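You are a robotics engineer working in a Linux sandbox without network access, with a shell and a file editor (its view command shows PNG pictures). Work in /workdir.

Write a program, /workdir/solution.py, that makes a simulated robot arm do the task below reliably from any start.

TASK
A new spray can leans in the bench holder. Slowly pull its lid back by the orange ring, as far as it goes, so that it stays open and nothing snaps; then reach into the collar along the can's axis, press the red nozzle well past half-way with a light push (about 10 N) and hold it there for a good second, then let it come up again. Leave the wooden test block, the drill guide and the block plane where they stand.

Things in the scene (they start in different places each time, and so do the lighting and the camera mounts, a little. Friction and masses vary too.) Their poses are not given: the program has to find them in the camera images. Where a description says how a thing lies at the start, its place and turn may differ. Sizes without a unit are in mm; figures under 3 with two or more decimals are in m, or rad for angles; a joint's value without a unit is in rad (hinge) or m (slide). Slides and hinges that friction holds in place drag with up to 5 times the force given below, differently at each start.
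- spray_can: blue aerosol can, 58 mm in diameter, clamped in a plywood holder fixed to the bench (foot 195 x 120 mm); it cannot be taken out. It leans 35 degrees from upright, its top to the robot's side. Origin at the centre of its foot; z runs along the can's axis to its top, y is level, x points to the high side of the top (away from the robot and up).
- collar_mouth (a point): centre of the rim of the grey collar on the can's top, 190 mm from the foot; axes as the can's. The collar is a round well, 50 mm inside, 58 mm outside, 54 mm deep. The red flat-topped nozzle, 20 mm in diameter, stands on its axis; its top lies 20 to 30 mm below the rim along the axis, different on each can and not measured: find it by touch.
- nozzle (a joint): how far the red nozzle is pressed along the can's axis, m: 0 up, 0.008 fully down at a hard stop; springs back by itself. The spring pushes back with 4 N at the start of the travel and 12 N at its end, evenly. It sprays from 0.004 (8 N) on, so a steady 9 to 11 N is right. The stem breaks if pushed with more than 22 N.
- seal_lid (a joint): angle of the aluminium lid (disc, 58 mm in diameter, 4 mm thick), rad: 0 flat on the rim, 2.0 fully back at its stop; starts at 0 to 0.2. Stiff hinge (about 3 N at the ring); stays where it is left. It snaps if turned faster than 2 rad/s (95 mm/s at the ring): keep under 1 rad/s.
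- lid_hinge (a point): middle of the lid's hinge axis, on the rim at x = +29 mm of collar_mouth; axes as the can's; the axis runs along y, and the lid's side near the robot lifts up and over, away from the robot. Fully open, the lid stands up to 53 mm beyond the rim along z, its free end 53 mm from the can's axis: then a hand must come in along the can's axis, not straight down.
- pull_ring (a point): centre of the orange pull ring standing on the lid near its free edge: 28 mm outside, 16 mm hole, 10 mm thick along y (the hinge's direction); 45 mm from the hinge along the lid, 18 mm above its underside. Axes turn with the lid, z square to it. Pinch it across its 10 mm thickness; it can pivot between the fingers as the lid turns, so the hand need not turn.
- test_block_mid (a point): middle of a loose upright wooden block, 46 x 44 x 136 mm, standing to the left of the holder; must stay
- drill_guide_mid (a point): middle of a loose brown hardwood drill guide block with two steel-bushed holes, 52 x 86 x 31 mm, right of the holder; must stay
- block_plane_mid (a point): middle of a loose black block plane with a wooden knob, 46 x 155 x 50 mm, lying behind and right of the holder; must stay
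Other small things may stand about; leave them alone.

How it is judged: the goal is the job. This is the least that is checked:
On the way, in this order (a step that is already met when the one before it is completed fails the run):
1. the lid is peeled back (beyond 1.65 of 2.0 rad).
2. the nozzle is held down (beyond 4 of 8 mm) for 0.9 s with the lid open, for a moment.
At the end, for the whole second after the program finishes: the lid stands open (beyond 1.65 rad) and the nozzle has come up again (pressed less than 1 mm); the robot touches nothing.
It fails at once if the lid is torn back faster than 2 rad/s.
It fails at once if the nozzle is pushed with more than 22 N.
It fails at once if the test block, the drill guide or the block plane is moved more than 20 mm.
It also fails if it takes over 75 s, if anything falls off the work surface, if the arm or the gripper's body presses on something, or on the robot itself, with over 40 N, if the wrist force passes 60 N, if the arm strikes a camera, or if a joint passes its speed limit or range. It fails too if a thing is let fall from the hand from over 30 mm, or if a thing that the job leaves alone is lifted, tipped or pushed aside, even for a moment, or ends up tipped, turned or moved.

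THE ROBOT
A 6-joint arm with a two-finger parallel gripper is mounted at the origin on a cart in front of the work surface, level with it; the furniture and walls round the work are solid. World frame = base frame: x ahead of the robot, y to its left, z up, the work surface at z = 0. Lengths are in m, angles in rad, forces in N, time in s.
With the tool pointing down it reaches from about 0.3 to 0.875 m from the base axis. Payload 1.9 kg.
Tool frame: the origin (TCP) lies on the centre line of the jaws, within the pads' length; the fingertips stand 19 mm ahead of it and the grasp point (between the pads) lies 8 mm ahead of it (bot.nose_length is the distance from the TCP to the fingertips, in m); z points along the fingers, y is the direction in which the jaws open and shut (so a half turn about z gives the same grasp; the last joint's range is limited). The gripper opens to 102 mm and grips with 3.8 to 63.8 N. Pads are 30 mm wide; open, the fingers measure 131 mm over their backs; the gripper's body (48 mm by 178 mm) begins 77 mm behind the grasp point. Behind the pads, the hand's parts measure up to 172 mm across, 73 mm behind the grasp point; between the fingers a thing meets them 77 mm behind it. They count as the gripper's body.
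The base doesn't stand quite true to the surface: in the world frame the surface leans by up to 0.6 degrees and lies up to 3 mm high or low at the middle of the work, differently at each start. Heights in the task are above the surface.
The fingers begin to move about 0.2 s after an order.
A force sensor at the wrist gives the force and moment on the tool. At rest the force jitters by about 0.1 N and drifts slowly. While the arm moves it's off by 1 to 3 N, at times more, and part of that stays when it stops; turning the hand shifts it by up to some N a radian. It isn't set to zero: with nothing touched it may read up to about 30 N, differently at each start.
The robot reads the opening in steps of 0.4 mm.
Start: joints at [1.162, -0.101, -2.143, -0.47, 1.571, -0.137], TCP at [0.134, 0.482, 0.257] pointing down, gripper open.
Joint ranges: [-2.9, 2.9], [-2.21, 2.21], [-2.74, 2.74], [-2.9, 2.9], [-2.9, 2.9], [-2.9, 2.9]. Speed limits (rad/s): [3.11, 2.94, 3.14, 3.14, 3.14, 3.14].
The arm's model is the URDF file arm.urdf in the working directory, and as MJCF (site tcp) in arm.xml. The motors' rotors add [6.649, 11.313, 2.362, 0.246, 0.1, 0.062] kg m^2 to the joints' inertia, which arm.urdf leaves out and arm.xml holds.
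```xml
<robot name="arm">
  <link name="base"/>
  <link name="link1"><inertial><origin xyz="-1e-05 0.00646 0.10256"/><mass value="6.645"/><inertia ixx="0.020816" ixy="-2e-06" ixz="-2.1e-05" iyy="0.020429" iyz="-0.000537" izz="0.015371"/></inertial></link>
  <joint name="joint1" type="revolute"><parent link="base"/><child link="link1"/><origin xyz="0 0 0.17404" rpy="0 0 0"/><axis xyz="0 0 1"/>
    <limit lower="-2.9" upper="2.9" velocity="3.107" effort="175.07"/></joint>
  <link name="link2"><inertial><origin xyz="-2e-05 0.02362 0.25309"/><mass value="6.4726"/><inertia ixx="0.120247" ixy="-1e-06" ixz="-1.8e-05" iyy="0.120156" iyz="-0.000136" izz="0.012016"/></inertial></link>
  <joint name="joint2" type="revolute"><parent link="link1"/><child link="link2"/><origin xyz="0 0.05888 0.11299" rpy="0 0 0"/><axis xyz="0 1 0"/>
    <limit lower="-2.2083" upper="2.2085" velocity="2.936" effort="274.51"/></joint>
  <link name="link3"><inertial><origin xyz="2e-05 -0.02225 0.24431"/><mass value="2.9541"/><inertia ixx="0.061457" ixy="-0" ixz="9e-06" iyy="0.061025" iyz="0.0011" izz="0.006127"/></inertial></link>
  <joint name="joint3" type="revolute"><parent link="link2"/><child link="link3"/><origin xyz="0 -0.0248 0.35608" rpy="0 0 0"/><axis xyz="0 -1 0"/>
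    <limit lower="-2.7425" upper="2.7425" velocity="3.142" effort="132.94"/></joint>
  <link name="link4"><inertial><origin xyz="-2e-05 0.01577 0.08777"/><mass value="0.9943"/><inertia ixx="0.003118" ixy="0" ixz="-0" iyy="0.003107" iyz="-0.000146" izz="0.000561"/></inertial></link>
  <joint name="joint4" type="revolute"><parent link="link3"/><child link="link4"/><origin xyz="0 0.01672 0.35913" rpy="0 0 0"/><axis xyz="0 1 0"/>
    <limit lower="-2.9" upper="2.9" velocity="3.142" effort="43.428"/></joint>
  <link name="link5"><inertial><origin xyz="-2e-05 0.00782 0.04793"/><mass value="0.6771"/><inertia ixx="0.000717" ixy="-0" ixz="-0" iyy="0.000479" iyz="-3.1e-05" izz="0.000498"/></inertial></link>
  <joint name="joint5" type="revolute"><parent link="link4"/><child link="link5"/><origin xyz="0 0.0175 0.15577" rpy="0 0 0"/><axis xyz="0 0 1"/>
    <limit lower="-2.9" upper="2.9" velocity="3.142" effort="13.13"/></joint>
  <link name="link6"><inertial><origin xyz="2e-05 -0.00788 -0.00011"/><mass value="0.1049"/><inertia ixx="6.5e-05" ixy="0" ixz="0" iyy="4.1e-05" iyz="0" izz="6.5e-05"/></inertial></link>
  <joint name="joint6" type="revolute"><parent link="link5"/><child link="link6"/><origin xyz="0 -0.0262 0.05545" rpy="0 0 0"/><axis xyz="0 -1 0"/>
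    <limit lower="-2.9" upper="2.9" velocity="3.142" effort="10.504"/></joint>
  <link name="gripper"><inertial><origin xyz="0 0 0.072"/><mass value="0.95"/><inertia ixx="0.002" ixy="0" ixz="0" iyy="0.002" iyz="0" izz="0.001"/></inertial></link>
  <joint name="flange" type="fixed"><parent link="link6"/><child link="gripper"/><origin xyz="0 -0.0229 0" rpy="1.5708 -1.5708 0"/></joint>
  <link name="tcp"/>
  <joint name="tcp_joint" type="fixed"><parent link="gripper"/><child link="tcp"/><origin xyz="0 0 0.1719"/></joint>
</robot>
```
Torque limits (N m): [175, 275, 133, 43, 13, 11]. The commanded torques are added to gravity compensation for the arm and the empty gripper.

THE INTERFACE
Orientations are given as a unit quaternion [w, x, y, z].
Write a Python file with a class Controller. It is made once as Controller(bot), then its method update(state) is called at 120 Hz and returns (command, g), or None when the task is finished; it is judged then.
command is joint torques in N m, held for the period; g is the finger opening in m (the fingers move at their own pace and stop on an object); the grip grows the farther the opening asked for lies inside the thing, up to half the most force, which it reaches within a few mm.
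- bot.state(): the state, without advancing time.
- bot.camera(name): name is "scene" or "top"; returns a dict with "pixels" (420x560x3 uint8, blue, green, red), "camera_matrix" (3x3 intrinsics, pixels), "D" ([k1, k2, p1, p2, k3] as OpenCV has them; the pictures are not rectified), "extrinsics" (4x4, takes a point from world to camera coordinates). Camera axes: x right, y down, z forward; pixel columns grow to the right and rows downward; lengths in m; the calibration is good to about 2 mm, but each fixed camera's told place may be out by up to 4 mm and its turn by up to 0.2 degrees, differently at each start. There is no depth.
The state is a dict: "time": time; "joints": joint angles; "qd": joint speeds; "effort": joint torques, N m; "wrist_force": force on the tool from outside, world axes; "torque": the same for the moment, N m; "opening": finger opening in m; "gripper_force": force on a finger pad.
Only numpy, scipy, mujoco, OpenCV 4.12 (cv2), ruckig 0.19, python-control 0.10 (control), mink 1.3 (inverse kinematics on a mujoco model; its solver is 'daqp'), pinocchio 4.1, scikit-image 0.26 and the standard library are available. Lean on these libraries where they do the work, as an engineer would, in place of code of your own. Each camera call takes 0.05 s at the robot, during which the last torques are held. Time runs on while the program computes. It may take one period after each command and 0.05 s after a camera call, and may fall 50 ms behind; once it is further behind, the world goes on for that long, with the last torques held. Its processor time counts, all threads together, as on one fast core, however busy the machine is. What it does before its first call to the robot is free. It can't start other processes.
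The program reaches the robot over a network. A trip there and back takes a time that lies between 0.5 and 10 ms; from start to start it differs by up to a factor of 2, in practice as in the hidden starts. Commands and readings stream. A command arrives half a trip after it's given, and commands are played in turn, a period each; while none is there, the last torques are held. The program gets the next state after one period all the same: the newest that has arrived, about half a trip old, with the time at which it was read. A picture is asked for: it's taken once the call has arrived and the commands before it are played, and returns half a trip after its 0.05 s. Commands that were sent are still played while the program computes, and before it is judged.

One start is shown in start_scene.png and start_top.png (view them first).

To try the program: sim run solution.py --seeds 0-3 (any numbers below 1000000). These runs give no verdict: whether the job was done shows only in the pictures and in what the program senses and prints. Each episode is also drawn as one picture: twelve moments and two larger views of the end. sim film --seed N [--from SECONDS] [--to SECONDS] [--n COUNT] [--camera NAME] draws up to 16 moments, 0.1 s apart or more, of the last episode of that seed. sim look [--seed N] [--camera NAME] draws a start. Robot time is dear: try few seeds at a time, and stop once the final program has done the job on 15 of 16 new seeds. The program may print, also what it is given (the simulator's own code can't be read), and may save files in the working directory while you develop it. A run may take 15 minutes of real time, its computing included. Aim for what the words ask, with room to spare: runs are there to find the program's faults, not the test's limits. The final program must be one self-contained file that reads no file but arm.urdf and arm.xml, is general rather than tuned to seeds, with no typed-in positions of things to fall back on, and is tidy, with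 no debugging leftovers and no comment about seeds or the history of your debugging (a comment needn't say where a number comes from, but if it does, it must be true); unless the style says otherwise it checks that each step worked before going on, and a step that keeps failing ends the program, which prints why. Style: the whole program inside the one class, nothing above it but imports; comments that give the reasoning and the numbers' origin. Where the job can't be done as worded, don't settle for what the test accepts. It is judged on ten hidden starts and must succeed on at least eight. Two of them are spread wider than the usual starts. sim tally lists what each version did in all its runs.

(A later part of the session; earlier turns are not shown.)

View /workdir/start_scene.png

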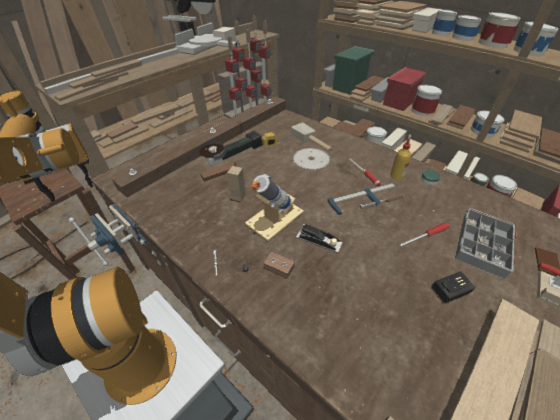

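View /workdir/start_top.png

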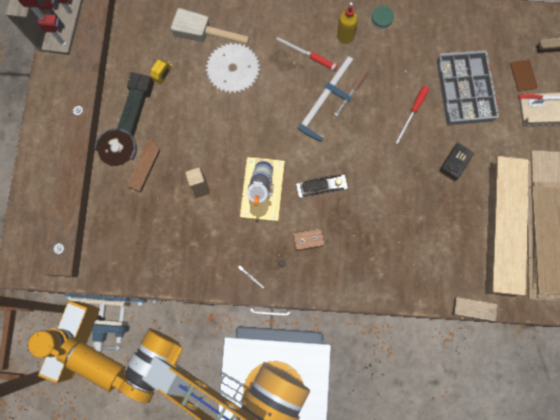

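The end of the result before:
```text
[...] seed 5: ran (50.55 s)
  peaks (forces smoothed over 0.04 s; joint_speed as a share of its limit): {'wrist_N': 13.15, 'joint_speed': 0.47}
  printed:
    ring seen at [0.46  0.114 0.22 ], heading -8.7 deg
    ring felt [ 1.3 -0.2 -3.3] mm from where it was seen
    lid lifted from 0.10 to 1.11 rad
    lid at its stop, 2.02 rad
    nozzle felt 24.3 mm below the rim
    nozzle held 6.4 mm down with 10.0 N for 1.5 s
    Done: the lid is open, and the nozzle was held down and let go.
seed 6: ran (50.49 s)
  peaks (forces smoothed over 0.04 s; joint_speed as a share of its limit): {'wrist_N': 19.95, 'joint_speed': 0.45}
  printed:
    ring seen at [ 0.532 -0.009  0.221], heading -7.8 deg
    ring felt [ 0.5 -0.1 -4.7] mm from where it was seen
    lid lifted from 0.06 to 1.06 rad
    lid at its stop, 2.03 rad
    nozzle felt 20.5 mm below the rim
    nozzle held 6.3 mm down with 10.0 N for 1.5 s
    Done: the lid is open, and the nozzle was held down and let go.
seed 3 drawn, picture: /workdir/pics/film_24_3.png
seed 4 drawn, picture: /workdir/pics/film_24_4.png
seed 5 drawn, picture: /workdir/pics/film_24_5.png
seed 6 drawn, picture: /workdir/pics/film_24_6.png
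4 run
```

```bash
cd /workdir; sed -e 's/for r in(.*):/for r in(.42,.45):/' kin.py > kin2.py; cat >> kin2.py <<'E'
    i=abs(np.diff(Q,2,axis=0)).max(1).argmax();print('   at',i/120,'of',len(Q)/120,Q[i].round(2),(np.diff(Q,axis=0)[i-2:i+4,2]*120).round(2))
E
python3 kin2.py
cat solution.py > dev.py; cat >> dev.py <<'E'
    def do_job(s):
        top,scene=s.bot.camera('top'),s.bot.camera('scene')
        print('V',[(np.round(s.fit_foot(top,r),3).tolist(),r.round(3).tolist(),'r=%.3f'%np.hypot(*r[:2])) for r in s.ring_candidates(top,scene)]);yield
E
sim run dev.py --seeds 100-139 | grep 'V ' | nl -v100; cat solution.py
```

```text
0.42 0 0 vmax 1.35 amax 13 err 0.35 tilt 4.8 -2.71 -0.56 Done: the lid is open, and the nozzle was held dow
   at 32.35 of 35.525 [-0.21 -0.54 -2.69 -0.97  1.65 -0.2 ] [-0.39 -0.39 -0.35 -0.3  -0.25 -0.22]
0.42 0.5 -0.7 vmax 1.44 amax 41 err 0.08 tilt 0.0 -2.71 -0.48 Done: the lid is open, and the nozzle was held dow
   at 33.1 of 34.891666666666666 [ 0.5   0.15 -2.71 -1.78  1.19  0.6 ] [-0.   -0.   -0.    0.05  0.08  0.08]
0.42 -0.5 0.6 vmax 1.28 amax 12 err 0.11 tilt 2.8 -2.71 -0.5 Done: the lid is open, and the nozzle was held dow
   at 33.108333333333334 of 36.025 [-0.89 -0.46 -2.69 -0.95  1.99 -0.93] [-0.32 -0.32 -0.29 -0.24 -0.21 -0.18]
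0.42 -0.5 -0.4 vmax 1.83 amax 78 err 0.26 tilt 0.0 -2.71 -0.46 Done: the lid is open, and the nozzle was held dow
   at 34.49166666666667 of 36.041666666666664 [-0.59  0.35 -2.71 -2.08  1.39  0.25] [-0.    0.    0.    0.08  0.07  0.07]
0.45 0 0 vmax 1.67 amax 79 err 0.12 tilt 0.0 -2.71 -0.52 Done: the lid is open, and the nozzle was held dow
   at 33.24166666666667 of 35.516666666666666 [-0.2   0.17 -2.71 -1.9   1.68 -0.17] [-0.   -0.   -0.    0.07  0.13  0.13]
0.45 0.5 -0.7 vmax 1.37 amax 8 err 0.01 tilt 0.0 -2.65 -0.51 Done: the lid is open, and the nozzle was held dow
   at 28.05 of 34.85 [ 0.12  0.88 -0.52  1.29  1.86  0.14] [-0.18 -0.24 -0.31 -0.38 -0.44 -0.51]
0.45 -0.5 0.6 vmax 1.29 amax 8 err 0.01 tilt 0.0 -2.68 -0.56 Done: the lid is open, and the nozzle was held dow
   at 29.283333333333335 of 36.00833333333333 [-0.35  0.84 -0.57  1.2   1.18 -0.22] [-0.18 -0.24 -0.31 -0.37 -0.44 -0.5 ]
0.45 -0.5 -0.4 vmax 1.60 amax 9 err 0.01 tilt 0.0 -2.69 -0.54 Done: the lid is open, and the nozzle was held dow
   at 29.5 of 36.041666666666664 [-0.75  0.83 -0.54  1.18  1.69  0.08] [-0.2  -0.26 -0.33 -0.4  -0.47 -0.54]
   100	    V [([0.101, 0.064], [0.548, 0.149, 0.232], 'r=0.568')]
   101	    V [([0.098, 0.012], [0.539, -0.039, 0.215], 'r=0.541')]
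   102	    V [([0.069, -0.059], [0.571, 0.136, 0.21], 'r=0.587')]
   103	    V [([0.103, -0.024], [0.574, -0.151, 0.197], 'r=0.593')]
   104	    V [([0.097, -0.279], [0.584, 0.09, 0.215], 'r=0.591')]
   105	    V [([0.104, 0.071], [0.484, 0.204, 0.226], 'r=0.525')]
   106	    V [([0.081, -0.019], [0.454, -0.093, 0.225], 'r=0.464')]
   107	    V [([0.101, 0.117], [0.563, -0.08, 0.214], 'r=0.568')]
   108	    V [([0.078, 0.051], [0.463, 0.133, 0.22], 'r=0.482')]
   109	    V [([0.11, -0.073], [0.433, 0.052, 0.228], 'r=0.436')]
   110	    V [([0.065, 0.238], [0.538, 0.071, 0.221], 'r=0.543')]
   111	    V [([0.1, 0.155], [0.443, -0.123, 0.224], 'r=0.460')]
   112	    V [([0.08, -0.512], [0.59, 0.041, 0.215], 'r=0.592')]
   113	    V [([0.117, 0.055], [0.412, -0.108, 0.22], 'r=0.426')]
   114	    V [([0.092, 0.219], [0.523, -0.125, 0.223], 'r=0.538')]
   115	    V [([0.116, -0.021], [0.449, -0.093, 0.223], 'r=0.458')]
   116	    V [([0.115, 0.466], [0.43, 0.143, 0.22], 'r=0.453')]
   117	    V [([0.103, -0.041], [0.473, 0.002, 0.21], 'r=0.473')]
   118	    V [([0.105, -0.091], [0.51, 0.152, 0.213], 'r=0.532')]
   119	    V [([0.067, -0.133], [0.51, 0.115, 0.213], 'r=0.523')]
   120	    V [([0.113, -0.129], [0.463, -0.213, 0.218], 'r=0.510')]
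   121	    V [([0.078, 0.05], [0.434, -0.024, 0.223], 'r=0.434')]
   122	    V [([0.044, -0.137], [0.461, -0.059, 0.223], 'r=0.464')]
   123	    V [([0.056, -0.244], [0.567, -0.093, 0.21], 'r=0.574')]
   124	    V [([0.116, 0.291], [0.461, 0.173, 0.225], 'r=0.492')]
   125	    V [([0.096, -0.25], [0.455, 0.0, 0.217], 'r=0.455')]
   126	    V [([0.103, 0.356], [0.553, 0.066, 0.226], 'r=0.556')]
   127	    V [([0.079, 0.287], [0.562, -0.034, 0.208], 'r=0.563')]
   128	    V [([0.127, 0.313], [0.431, 0.099, 0.214], 'r=0.442')]
   129	    V [([0.071, 0.231], [0.579, -0.13, 0.218], 'r=0.594')]
   130	    V [([0.087, 0.05], [0.561, -0.043, 0.211], 'r=0.563')]
   131	    V [([0.098, -0.458], [0.534, -0.004, 0.214], 'r=0.534')]
   132	    V [([0.07, 0.461], [0.451, 0.126, 0.219], 'r=0.468')]
   133	    V [([0.091, -0.002], [0.528, -0.033, 0.216], 'r=0.529')]
   134	    V [([0.106, -0.004], [0.577, -0.082, 0.214], 'r=0.582')]
   135	    V [([0.085, 0.391], [0.479, -0.068, 0.224], 'r=0.484')]
   136	    V [([0.092, 0.24], [0.428, -0.019, 0.21], 'r=0.429')]
   137	    V [([0.086, 0.309], [0.581, -0.013, 0.21], 'r=0.581')]
   138	    V [([0.093, 0.162], [0.439, 0.077, 0.221], 'r=0.446')]
   139	    V [([0.104, -0.364], [0.536, -0.068, 0.229], 'r=0.540')]
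import cv2
import mink
import mujoco
import numpy as np
import ruckig
from scipy import ndimage, optimize
from scipy.spatial.transform import Rotation


class Controller:
    """Opens the spray can's lid by its ring, then presses the nozzle.

    The cameras place the ring only to about 5 mm, which is most of the room the shut fingers
    have in the collar, so the ring's place is refined by touch. The rest of the can follows
    from the ring, the holder's heading and the sizes in the task.

    The job is a generator that yields once per control period. It steers the point midway
    between the fingertips ("tip") and the hand's "lean": its turn about the hinge's
    direction, 0 along the can's axis and counted like the lid's angle. The jaws always open
    along the hinge. Units are m, rad, N and s.
    """

    class StepFailed(Exception):
        """A step's check did not pass; the message says why."""

    DT = 1 / 120
    TRIES = 3
    UP = np.array([0.0, 0.0, 1.0])

    # From the task's description.
    CAN_TILT = np.radians(35)                    # also the lean of a hand that points down
    FOOT_HALF = np.array([0.0975, 0.060])
    HINGE_X = 0.029
    RING_ON_LID = np.array([-0.045, 0.0, 0.018])
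    RING_ARM = np.linalg.norm(RING_ON_LID)
    RING_RADIUS = 0.014
    RING_THICKNESS = 0.010
    LID_START = 0.1                              # middle of 0 to 0.2
    LID_STOP = 2.0
    PAD_HALF_WIDTH = 0.015
    PRESS_FORCE = 10.0                           # 4 N + 1 N/mm: 6 of the nozzle's 8 mm

    JAWS_CLEAR = 0.036                           # 13 mm of room on each side of the ring

    # Servo gains per unit inertia: 35 rad/s with damping 0.85, which leaves some phase margin
    # even with a 10 ms network trip. The integral takes up contact loads.
    KP, KD, KI = 1225.0, 60.0, 6000.0
    # 80 % of the joints' dry friction as measured in slow moves, so as not to overcompensate.
    FRICTION = 0.8 * np.array([2.6, 2.9, 1.9, 0.78, 0.19, 0.17])

    def __init__(self, bot):
        self.bot = bot
        self.model = mujoco.MjModel.from_xml_path("arm.xml")
        self.model.opt.gravity[:] = 0            # the robot compensates gravity itself
        self.model.site("tcp").pos[2] += bot.nose_length
        self.data = mujoco.MjData(self.model)

        # Position far outweighs orientation: for a can so near that the elbow cannot fold
        # enough, the tip keeps to its path and the hand leans a few degrees instead.
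        self.arm = mink.Configuration(self.model)
        self.task = mink.FrameTask("tcp", "site", position_cost=1.0, orientation_cost=0.02)
        self.limits = [mink.ConfigurationLimit(self.model, gain=0.15,
                                               min_distance_from_limits=0.035)]

        self.state = bot.state()
        self.q_ref = np.array(self.state["joints"])
        self.integral = np.zeros(6)
        self.jaws = self.state["opening"]
        self.tip = self.lean = None              # as commanded
        self.tip_now = None                      # as measured
        self.reading = np.array(self.state["wrist_force"])
        self.zero = self.reading.copy()

        self.axes = self.hinge = None            # the can's axes as columns; its lid's hinge
        self.ring = self.held_ring = None        # at the start; where it was last let go
        self.lid = self.LID_START
        self.job = self.do_job()

    def update(self, state):
        self.state = state
        self.data.qpos[:] = state["joints"]
        mujoco.mj_kinematics(self.model, self.data)
        self.tip_now = self.data.site("tcp").xpos.copy()
        self.reading += 0.25 * (state["wrist_force"] - self.reading)   # 30 ms low-pass

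        q_before = self.q_ref
        try:
            next(self.job)
        except StopIteration:
            return None
        return self.torques((self.q_ref - q_before) / self.DT), self.jaws

    # ------------------------------------------------------------------ the job

    def do_job(self):
        try:
            yield from self.attempt("finding the can", self.find_can)
            yield from self.swing_over_ring()
            yield from self.attempt("feeling for the ring", self.feel_ring)
            yield from self.attempt("lifting the lid", self.lift_lid)
            yield from self.attempt("laying the lid back", self.lay_lid_back)
            yield from self.cross_over_lid()
            yield from self.attempt("pressing the nozzle", self.press_nozzle)
            print("Done: the lid is open, and the nozzle was held down and let go.")
        except self.StepFailed as why:
            print(f"Stopped: {why}.")
        yield from self.wait(0.2)

    def attempt(self, name, step):
        """Run a step until its checks pass, drawing the hand clear after each failure."""
        for _ in range(self.TRIES):
            try:
                return (yield from step())
            except self.StepFailed as why:
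                print(f"{name}: {why}")
                if self.tip is not None:
                    yield from self.withdraw()
        raise self.StepFailed(f"{name} failed {self.TRIES} times")

    def find_can(self):
        """The ring is the orange spot that both cameras see above the holder's foot."""
        yield from self.wait(0.1)
        top, scene = self.bot.camera("top"), self.bot.camera("scene")
        fits = [(*self.fit_foot(top, ring), ring) for ring in self.ring_candidates(top, scene)]
        if not fits:
            raise self.StepFailed("no orange ring seen by both cameras")
        contrast, heading, self.ring = max(fits, key=lambda fit: fit[0])
        if contrast < 0.03:                      # real feet measured 0.07 and more
            raise self.StepFailed("no holder under the orange spot")
        self.axes = Rotation.from_euler("ZY", [heading, -self.CAN_TILT]).as_matrix()
        print(f"ring seen at {self.ring.round(3)}, heading {np.degrees(heading):.1f} deg")

    def swing_over_ring(self):
        """Both ends of this joint move are well above the tallest loose thing (136 mm)."""
        tip = self.ring + 0.08 * self.UP
        start, goal = self.q_ref, self.solve_pose(tip, self.CAN_TILT)
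        if goal is None:
            raise self.StepFailed("the can is out of reach")
        self.jaws = 0.0
        for share in self.profile(np.abs(goal - start).max() / 0.9, ramp=0.6):
            self.q_ref = start + share * (goal - start)
            yield
        self.tip, self.lean = tip, self.CAN_TILT

    def feel_ring(self):
        """Touch the ring's top and its near side with the shut fingers, pointing down."""
        ahead = np.cross(self.axes[:, 1], self.UP)
        doubt = 0.014                            # beyond the cameras' worst error
        ring = self.ring.copy()

        top = ring + self.RING_RADIUS * self.UP
        yield from self.move(top + doubt * self.UP, self.CAN_TILT)
        if not (yield from self.probe(-self.UP, 2 * doubt)):
            raise self.StepFailed("nothing felt where the ring's top should be")
        ring[2] += self.tip_now[2] - top[2]
        yield from self.move(self.tip + 0.005 * self.UP)

        # With the tips 5 mm below the ring's centre, the pads' straight edge meets the ring.
        side = ring - (self.RING_RADIUS + self.PAD_HALF_WIDTH) * ahead - 0.005 * self.UP
        start = side - doubt * ahead
        yield from self.move(np.r_[start[:2], self.tip[2]])
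        yield from self.move(start)
        if not (yield from self.probe(ahead, 2 * doubt)):
            raise self.StepFailed("nothing felt where the ring's side should be")
        ring += ahead * (ahead @ (self.tip_now - side))
        yield from self.move(self.tip - 0.004 * ahead)
        yield from self.move(self.tip + 0.028 * self.UP)

        print(f"ring felt {(1e3 * (ring - self.ring)).round(1)} mm from where it was seen")
        self.ring = ring
        self.hinge = ring - self.turned(self.lid) @ self.RING_ON_LID

    def lift_lid(self):
        """Take the lid half-way. Its starting angle was only a guess; the ring's two places
        now fix the hinge, which lies one ring's arm from both."""
        yield from self.turn_lid(1.1)
        chord = self.held_ring - self.ring
        length = np.linalg.norm(chord)
        if not 0.7 < length / self.RING_ARM < 1.3:
            raise self.StepFailed(f"the ring moved {1e3 * length:.0f} mm, not about 46 mm")
        inward = np.cross(self.axes[:, 1], chord / length)
        self.hinge = self.ring + chord / 2 + inward * np.sqrt(self.RING_ARM**2 - length**2 / 4)
        self.lid = self.lid_angle(self.held_ring)
        print(f"lid lifted from {self.lid_angle(self.ring):.2f} to {self.lid:.2f} rad")

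    def lay_lid_back(self):
        """Aim a little past the stop, so that the pull ends on feeling it."""
        stopped = yield from self.turn_lid(max(self.LID_STOP, self.lid) + 0.15)
        self.lid = self.lid_angle(self.held_ring)
        if not stopped or self.lid < self.LID_STOP - 0.1:
            raise self.StepFailed(f"no stop felt up to {self.lid:.2f} rad")
        print(f"lid at its stop, {self.lid:.2f} rad")
        yield from self.withdraw()

    def turn_lid(self, goal):
        """Grip the ring, turn the lid towards `goal` and let go; tell whether the stop was met.

        The hand turns with the lid, because making the ring pivot in a firm grip was measured
        to take some 15 N more and lets it creep along the pads. The arm can turn the hand by
        little more than 1 rad here, hence two bites."""
        sweep = goal - self.lid
        least = yield from self.reachable_lean(self.lid, np.arange(-0.25, 1.0, 0.05))
        last_lean = yield from self.reachable_lean(
            goal, np.arange(max(goal, least + sweep), least, -0.05))
        first_lean = max(least, last_lean - sweep)
        try:
            yield from self.grip_ring(first_lean)
            stopped = yield from self.pull_ring(goal, last_lean)
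        except self.StepFailed:
            yield from self.let_go()
            raise
        yield from self.let_go()
        return stopped

    def reachable_lean(self, lid, leans):
        """The first of `leans` that leaves the elbow room to fold and to stretch, with the
        hand just short of the ring."""
        for lean in leans:
            q = self.solve_pose(self.ring_at(lid) + 0.025 * self.turned(lean)[:, 2], lean)
            if q is not None and -2.66 < q[2] < -0.6:
                return lean
            yield                                # one solution per period keeps the servo fed
        raise self.StepFailed("the ring is out of reach")
< truncated lines 280-307 >
...directions;
        tell whether the lid's stop ended the pull."""
        across = self.axes[:, 1]
        start, first_lean = self.lid, self.lean
        grip = self.turned(first_lean).T @ (self.tip - self.ring_at(start))
        outward = sideways = 0.0
        drags = [15.0] * 60                      # until it is measured, assume the worst hinge
        stopped = False
        for share in self.profile((goal - start) / 0.25, ramp=0.4):
            self.lid = start + share * (goal - start)
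            lean = first_lean + share * (last_lean - first_lean)
            radial = (self.ring_at(self.lid) - self.hinge) / self.RING_ARM
            outward += self.give(radial)
            sideways += self.give(across)
            ring = self.ring_at(self.lid) + outward * radial + sideways * across
            yield from self.steer(ring + self.turned(lean) @ grip, lean)

            if not self.holds_ring():
                self.lid = max(start, self.lid - 0.4)   # it lags by the 20 mm that were held
                raise self.StepFailed("the ring slipped out of the fingers")
            if np.linalg.norm(self.force()) > 38:       # well short of the wrist's 60 N
                raise self.StepFailed(f"the lid jammed at {self.lid:.2f} rad")
            drags.append(-self.force() @ np.cross(across, radial))
            if self.lid > self.LID_STOP - 0.15 and drags[-1] > np.median(drags[-60:]) + 5:
                stopped = True
                break
        yield from self.relax(0.6)               # or the arm would spring when the jaws open
        self.held_ring = self.tip_now - self.turned(self.lean) @ grip
        return stopped

    def cross_over_lid(self):
        """Pass 30 mm beyond the open lid's free end (x = z = 53 mm) on to the can's axis."""
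        self.jaws = 0.0
        yield from self.move(self.at_mouth(0.070, 0.090), self.CAN_TILT)
        yield from self.move(self.at_mouth(0.0, 0.070), 0.3)

    def press_nozzle(self):
        """Go 10 mm into the collar, then feel on to 40 mm for the nozzle (20 to 30 mm down)."""
        axis = self.axes[:, 2]
        yield from self.move(self.at_mouth(0.0, 0.012), 0.0)
        if (yield from self.probe(-axis, 0.022, speed=0.015, limit=3.0)):
            raise self.StepFailed("the fingers met the collar's rim")
        if not (yield from self.probe(-axis, 0.030, speed=0.006, limit=2.5)):
            raise self.StepFailed("no nozzle felt in the collar")
        top = self.tip_now                       # 2.5 N is less than the spring's 4 N preload
        print(f"nozzle felt {1e3 * (self.hinge - top) @ axis:.1f} mm below the rim")
        yield from self.hold_nozzle(top)
        yield from self.release_nozzle(top)
        yield from self.withdraw()

    def hold_nozzle(self, top):
        """Keep 9 to 11 N on the nozzle for 1.5 s; its travel shows that the push went into it."""
        axis = self.axes[:, 2]
        held = 0.0
        for _ in self.wait(6.0):
            push, travel = self.force() @ axis, (top - self.tip_now) @ axis
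            held = held + self.DT if abs(push - self.PRESS_FORCE) < 1.0 else 0.0
            if held > 1.5:
                break
            # Against the 1 N/mm spring, 2 mm/s per N settles with a time constant of 0.5 s.
            step = -axis * self.DT * np.clip(0.002 * (self.PRESS_FORCE - push), -0.006, 0.006)
            step += sum(side * self.give(side) for side in self.axes.T[:2])
            yield from self.steer(self.tip + step, self.lean)
        else:
            raise self.StepFailed(f"the push did not settle ({push:.1f} N)")
        if travel < 0.0038:                      # 4 mm sprays; the touch is noticed a bit late
            raise self.StepFailed(f"it gave only {1e3 * travel:.1f} mm under {push:.1f} N")
        print(f"nozzle held {1e3 * travel:.1f} mm down with {push:.1f} N for {held:.1f} s")
        # The deepest nozzles were measured to bottom out, about 34.5 mm below the rim, before
        # they have gone 6 mm. Pushing harder would gain nothing and risk the stem.
        if travel < 0.005:
            print("Note: this nozzle stops only just past half-way and goes no farther.")

    def release_nozzle(self, top):
        """Ease off slowly; a nozzle that comes up keeps pushing on the fingers to the top."""
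        axis = self.axes[:, 2]
        still_down = np.inf
        for _ in self.move(top + 0.003 * axis, speed=0.008):
            if self.force() @ axis > 2.0:
                still_down = (top - self.tip_now) @ axis
            yield
        if still_down > 0.001:
            raise self.StepFailed("the nozzle did not follow the fingers up")

    # ------------------------------------------------------------------ geometry

    def turned(self, angle):
        """The can's axes turned about the hinge: those of the lid, or of a leaning hand."""
        return self.axes @ Rotation.from_euler("y", angle).as_matrix()

    def at_mouth(self, x, z):
        """World place of a point given in the axes of the collar's mouth."""
        return self.hinge + self.axes @ [x - self.HINGE_X, 0.0, z]

    def ring_at(self, lid):
        return self.hinge + self.turned(lid) @ self.RING_ON_LID

    def lid_angle(self, ring):
        x, _, z = self.axes.T @ (ring - self.hinge)
        return np.arctan2(z, -x) - np.arctan2(self.RING_ON_LID[2], -self.RING_ON_LID[0])

    # ------------------------------------------------------------------ touch

    def force(self):
        return self.reading - self.zero

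    def tare(self):
        """Zero the sensor at rest; every move leaves it with a slightly different offset."""
        yield from self.wait(0.15)
        samples = []
        for _ in self.wait(0.2):
            samples.append(self.state["wrist_force"])
            yield
        self.zero = np.mean(samples, axis=0)

    def give(self, direction):
        """One period's yield to the force along a direction, at 1 mm/s per N. The first
        0.7 N are ignored: twice the sensor's noise as measured in slow moves."""
        push = self.force() @ direction
        return 0.001 * self.DT * (push - np.clip(push, -0.7, 0.7))

    def relax(self, seconds):
        """Let the tip go where the contact pushes it. The servo's integral is bled off, or it
        would go on pushing against the contact."""
        for _ in self.wait(seconds):
            self.integral *= 0.9
            step = sum(direction * self.give(direction) for direction in self.axes.T)
            yield from self.steer(self.tip + step, self.lean)

    def probe(self, direction, distance, speed=0.008, limit=1.8):
        """Advance until `limit` N oppose the move; tell whether they did. The default is
        below the 3 N that turn the lid."""
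        yield from self.tare()
        start = self.tip
        for share in self.profile(distance / speed):
            yield from self.steer(start + share * distance * direction, self.lean)
            if -self.force() @ direction > limit:
                return True
        return False

    def holds_ring(self):
        return abs(self.state["opening"] - self.RING_THICKNESS) < 0.003

    # ------------------------------------------------------------------ motion

    def wait(self, seconds):
        for _ in range(round(seconds / self.DT)):
            yield

    def let_go(self):
        self.jaws = self.JAWS_CLEAR
        yield from self.wait(0.5)                # 0.2 s of delay, then the fingers' travel

    def withdraw(self):
        """Back out along the hand's axis: 45 mm frees the fingers from collar and ring."""
        yield from self.move(self.tip + 0.045 * self.turned(self.lean)[:, 2], speed=0.05)

    def move(self, tip, lean=None, speed=0.08):
        """Take the tip along a straight line, turning the hand at up to 0.6 rad/s."""
        first_tip, first_lean = self.tip, self.lean
        turn = 0.0 if lean is None else lean - first_lean
        for share in self.profile(max(np.linalg.norm(tip - first_tip) / speed, abs(turn) / 0.6)):
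            yield from self.steer(first_tip + share * (tip - first_tip), first_lean + share * turn)

    def profile(self, seconds, ramp=0.2):
        """Jerk-limited progress from 0 to 1, one value per period, for a move that would take
        `seconds` at full speed and gains that speed in about `ramp` seconds."""
        speed = 1 / max(seconds, self.DT)
        move, path = ruckig.InputParameter(1), ruckig.Trajectory(1)
        move.current_position, move.target_position = [0.0], [1.0]
        move.max_velocity = [speed]
        move.max_acceleration = [speed / ramp]
        move.max_jerk = [3 * speed / ramp**2]
        ruckig.Ruckig(1).calculate(move, path)
        for time in np.arange(self.DT, path.duration + self.DT, self.DT):
            yield path.at_time(time)[0][0]

    def steer(self, tip, lean):
        """Command a pose for one period; it is so near the last that one IK step reaches it."""
        self.tip, self.lean = tip, lean
        self.q_ref, _ = self.ik_step(self.q_ref, tip, lean, damping=1e-8)
        yield

    def solve_pose(self, tip, lean):
        """Joint angles that bring the tip to a distant pose, or None if there are none."""
        q = self.q_ref
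        for _ in range(60):
            q, error = self.ik_step(q, tip, lean, damping=1e-5)
            if error < 1e-3:
                return q
        return None

    def ik_step(self, q, tip, lean, damping):
        """One IK step from q, and the pose error before it. A step is held to 0.3 rad so that
        elbow and wrist stay on the branch they start on."""
        self.arm.update(q)
        hand = mink.SO3.from_matrix(self.turned(lean) * [1, -1, -1])   # fingers towards the can
        self.task.set_target(mink.SE3.from_rotation_and_translation(hand, tip))
        step = mink.solve_ik(self.arm, [self.task], 1.0, "daqp", damping, limits=self.limits)
        error = np.linalg.norm(self.task.compute_error(self.arm))
        return q + step / max(1.0, np.abs(step).max() / 0.3), error

    def torques(self, speed_ref):
        """Computed-torque PID with friction feed-forward."""
        error = self.q_ref - self.state["joints"]
        self.integral += error * self.DT
        self.data.qvel[:] = speed_ref
        self.data.qacc[:] = (self.KP * error + self.KI * self.integral
                             + self.KD * (speed_ref - self.state["qd"]))
        mujoco.mj_inverse(self.model, self.data)
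        return self.data.qfrc_inverse + self.FRICTION * np.tanh(speed_ref / 0.005)

    # ------------------------------------------------------------------ vision

    def ring_candidates(self, top, scene):
        """Places where sight lines to orange spots meet, within the arm's reach and at about
        the height of the top of a leaning 190 mm can."""
        scene_lines = [self.sight_line(scene, spot) for spot in self.orange_spots(scene)]
        for spot in self.orange_spots(top):
            eye_a, ray_a = self.sight_line(top, spot)
            for eye_b, ray_b in scene_lines:
                ranges = np.linalg.lstsq(np.c_[ray_a, -ray_b], eye_b - eye_a, rcond=None)[0]
                a, b = eye_a + ranges[0] * ray_a, eye_b + ranges[1] * ray_b
                point = np.average([a, b], axis=0, weights=ranges[::-1])   # trust the nearer
                # The stated mounting errors can part the two lines by nearly 20 mm.
                if (np.linalg.norm(a - b) < 0.02 and 0.16 < point[2] < 0.28
                        and point[0] > 0.2 and 0.3 < np.hypot(*point[:2]) < 0.875):
                    yield point

    @staticmethod
    def orange_spots(picture):
        """Centres of small orange patches. In the pictures the ring's hue is 10 to 15, between
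        the red handles and the yellow arm, and its red exceeds its green by 90 or more, where
        wood stays under 40."""
        pixels = picture["pixels"]
        hue, saturation, _ = cv2.split(cv2.cvtColor(pixels, cv2.COLOR_BGR2HSV))
        excess = pixels[..., 2].astype(np.float32) - pixels[..., 1]
        orange = (hue >= 6) & (hue <= 16) & (saturation > 130) & (excess > 55)
        labels, _ = ndimage.label(ndimage.binary_dilation(orange, iterations=2))
        for label, box in enumerate(ndimage.find_objects(labels), 1):
            patch = labels[box] == label
            if 5 <= np.count_nonzero(orange[box] & patch) <= 250:
                row, column = ndimage.center_of_mass(patch * np.clip(excess[box] - 40, 0, 40))
                yield column + box[1].start, row + box[0].start

    @staticmethod
    def sight_line(picture, pixel):
        pose = np.linalg.inv(picture["extrinsics"])
        flat = cv2.undistortPoints(np.array([[pixel]], float), np.array(picture["camera_matrix"]),
                                   np.array(picture["D"]))
        ray = pose[:3, :3] @ np.r_[flat.ravel(), 1.0]
        return pose[:3, 3], ray / np.linalg.norm(ray)

    @staticmethod
    def project(picture, points):
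        pose = np.array(picture["extrinsics"])
        return cv2.projectPoints(points, cv2.Rodrigues(pose[:3, :3])[0], pose[:3, 3],
                                 np.array(picture["camera_matrix"]), np.array(picture["D"]))[0][:, 0]

    def fit_foot(self, picture, ring):
        """Fit the outline of the holder's foot under a ring; return (contrast, heading).

        The plywood is yellower than the bench: log(G^2 / RB) is about 0.3 against 0, and,
        being a ratio, stays so in shadow."""
        blue, green, red = cv2.split(np.log(picture["pixels"].astype(np.float32) + 5))
        yellow = cv2.GaussianBlur(np.clip(2 * green - red - blue, 0, 0.25), (0, 0), 0.7)
        square = np.array([point for along in np.linspace(-0.9, 0.9, 20) for edge in (-1, 1)
                           for point in ((along, edge), (edge, along))])
        # Samples 3 mm (one pixel) inside and outside the edge, on a board about 12 mm thick.
        outline = np.vstack([square * (self.FOOT_HALF + gap) for gap in (-0.003, 0.003)])
        outline = np.c_[outline, np.full(len(outline), 0.012)]

        def cost(pose):
            points = Rotation.from_euler("z", pose[2]).apply(outline) + [pose[0], pose[1], 0.0]
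            columns, rows = self.project(picture, points).T
            inside, outside = ndimage.map_coordinates(yellow, [rows, columns], order=1).reshape(2, -1)
            return np.mean(outside - inside)

        # The pictures show the foot's centre about 82 mm behind the ring.
        guess = min((np.array([ring[0] + behind * np.cos(heading),
                               ring[1] + behind * np.sin(heading), heading])
                     for heading in np.arange(-1.4, 1.4, 0.04)
                     for behind in (0.076, 0.082, 0.088)), key=cost)
        simplex = guess + np.vstack([np.zeros(3), np.diag([0.004, 0.004, 0.04])])
        fit = optimize.minimize(cost, guess, method="Nelder-Mead",
                                options={"initial_simplex": simplex})
        return -fit.fun, fit.x[2]
```

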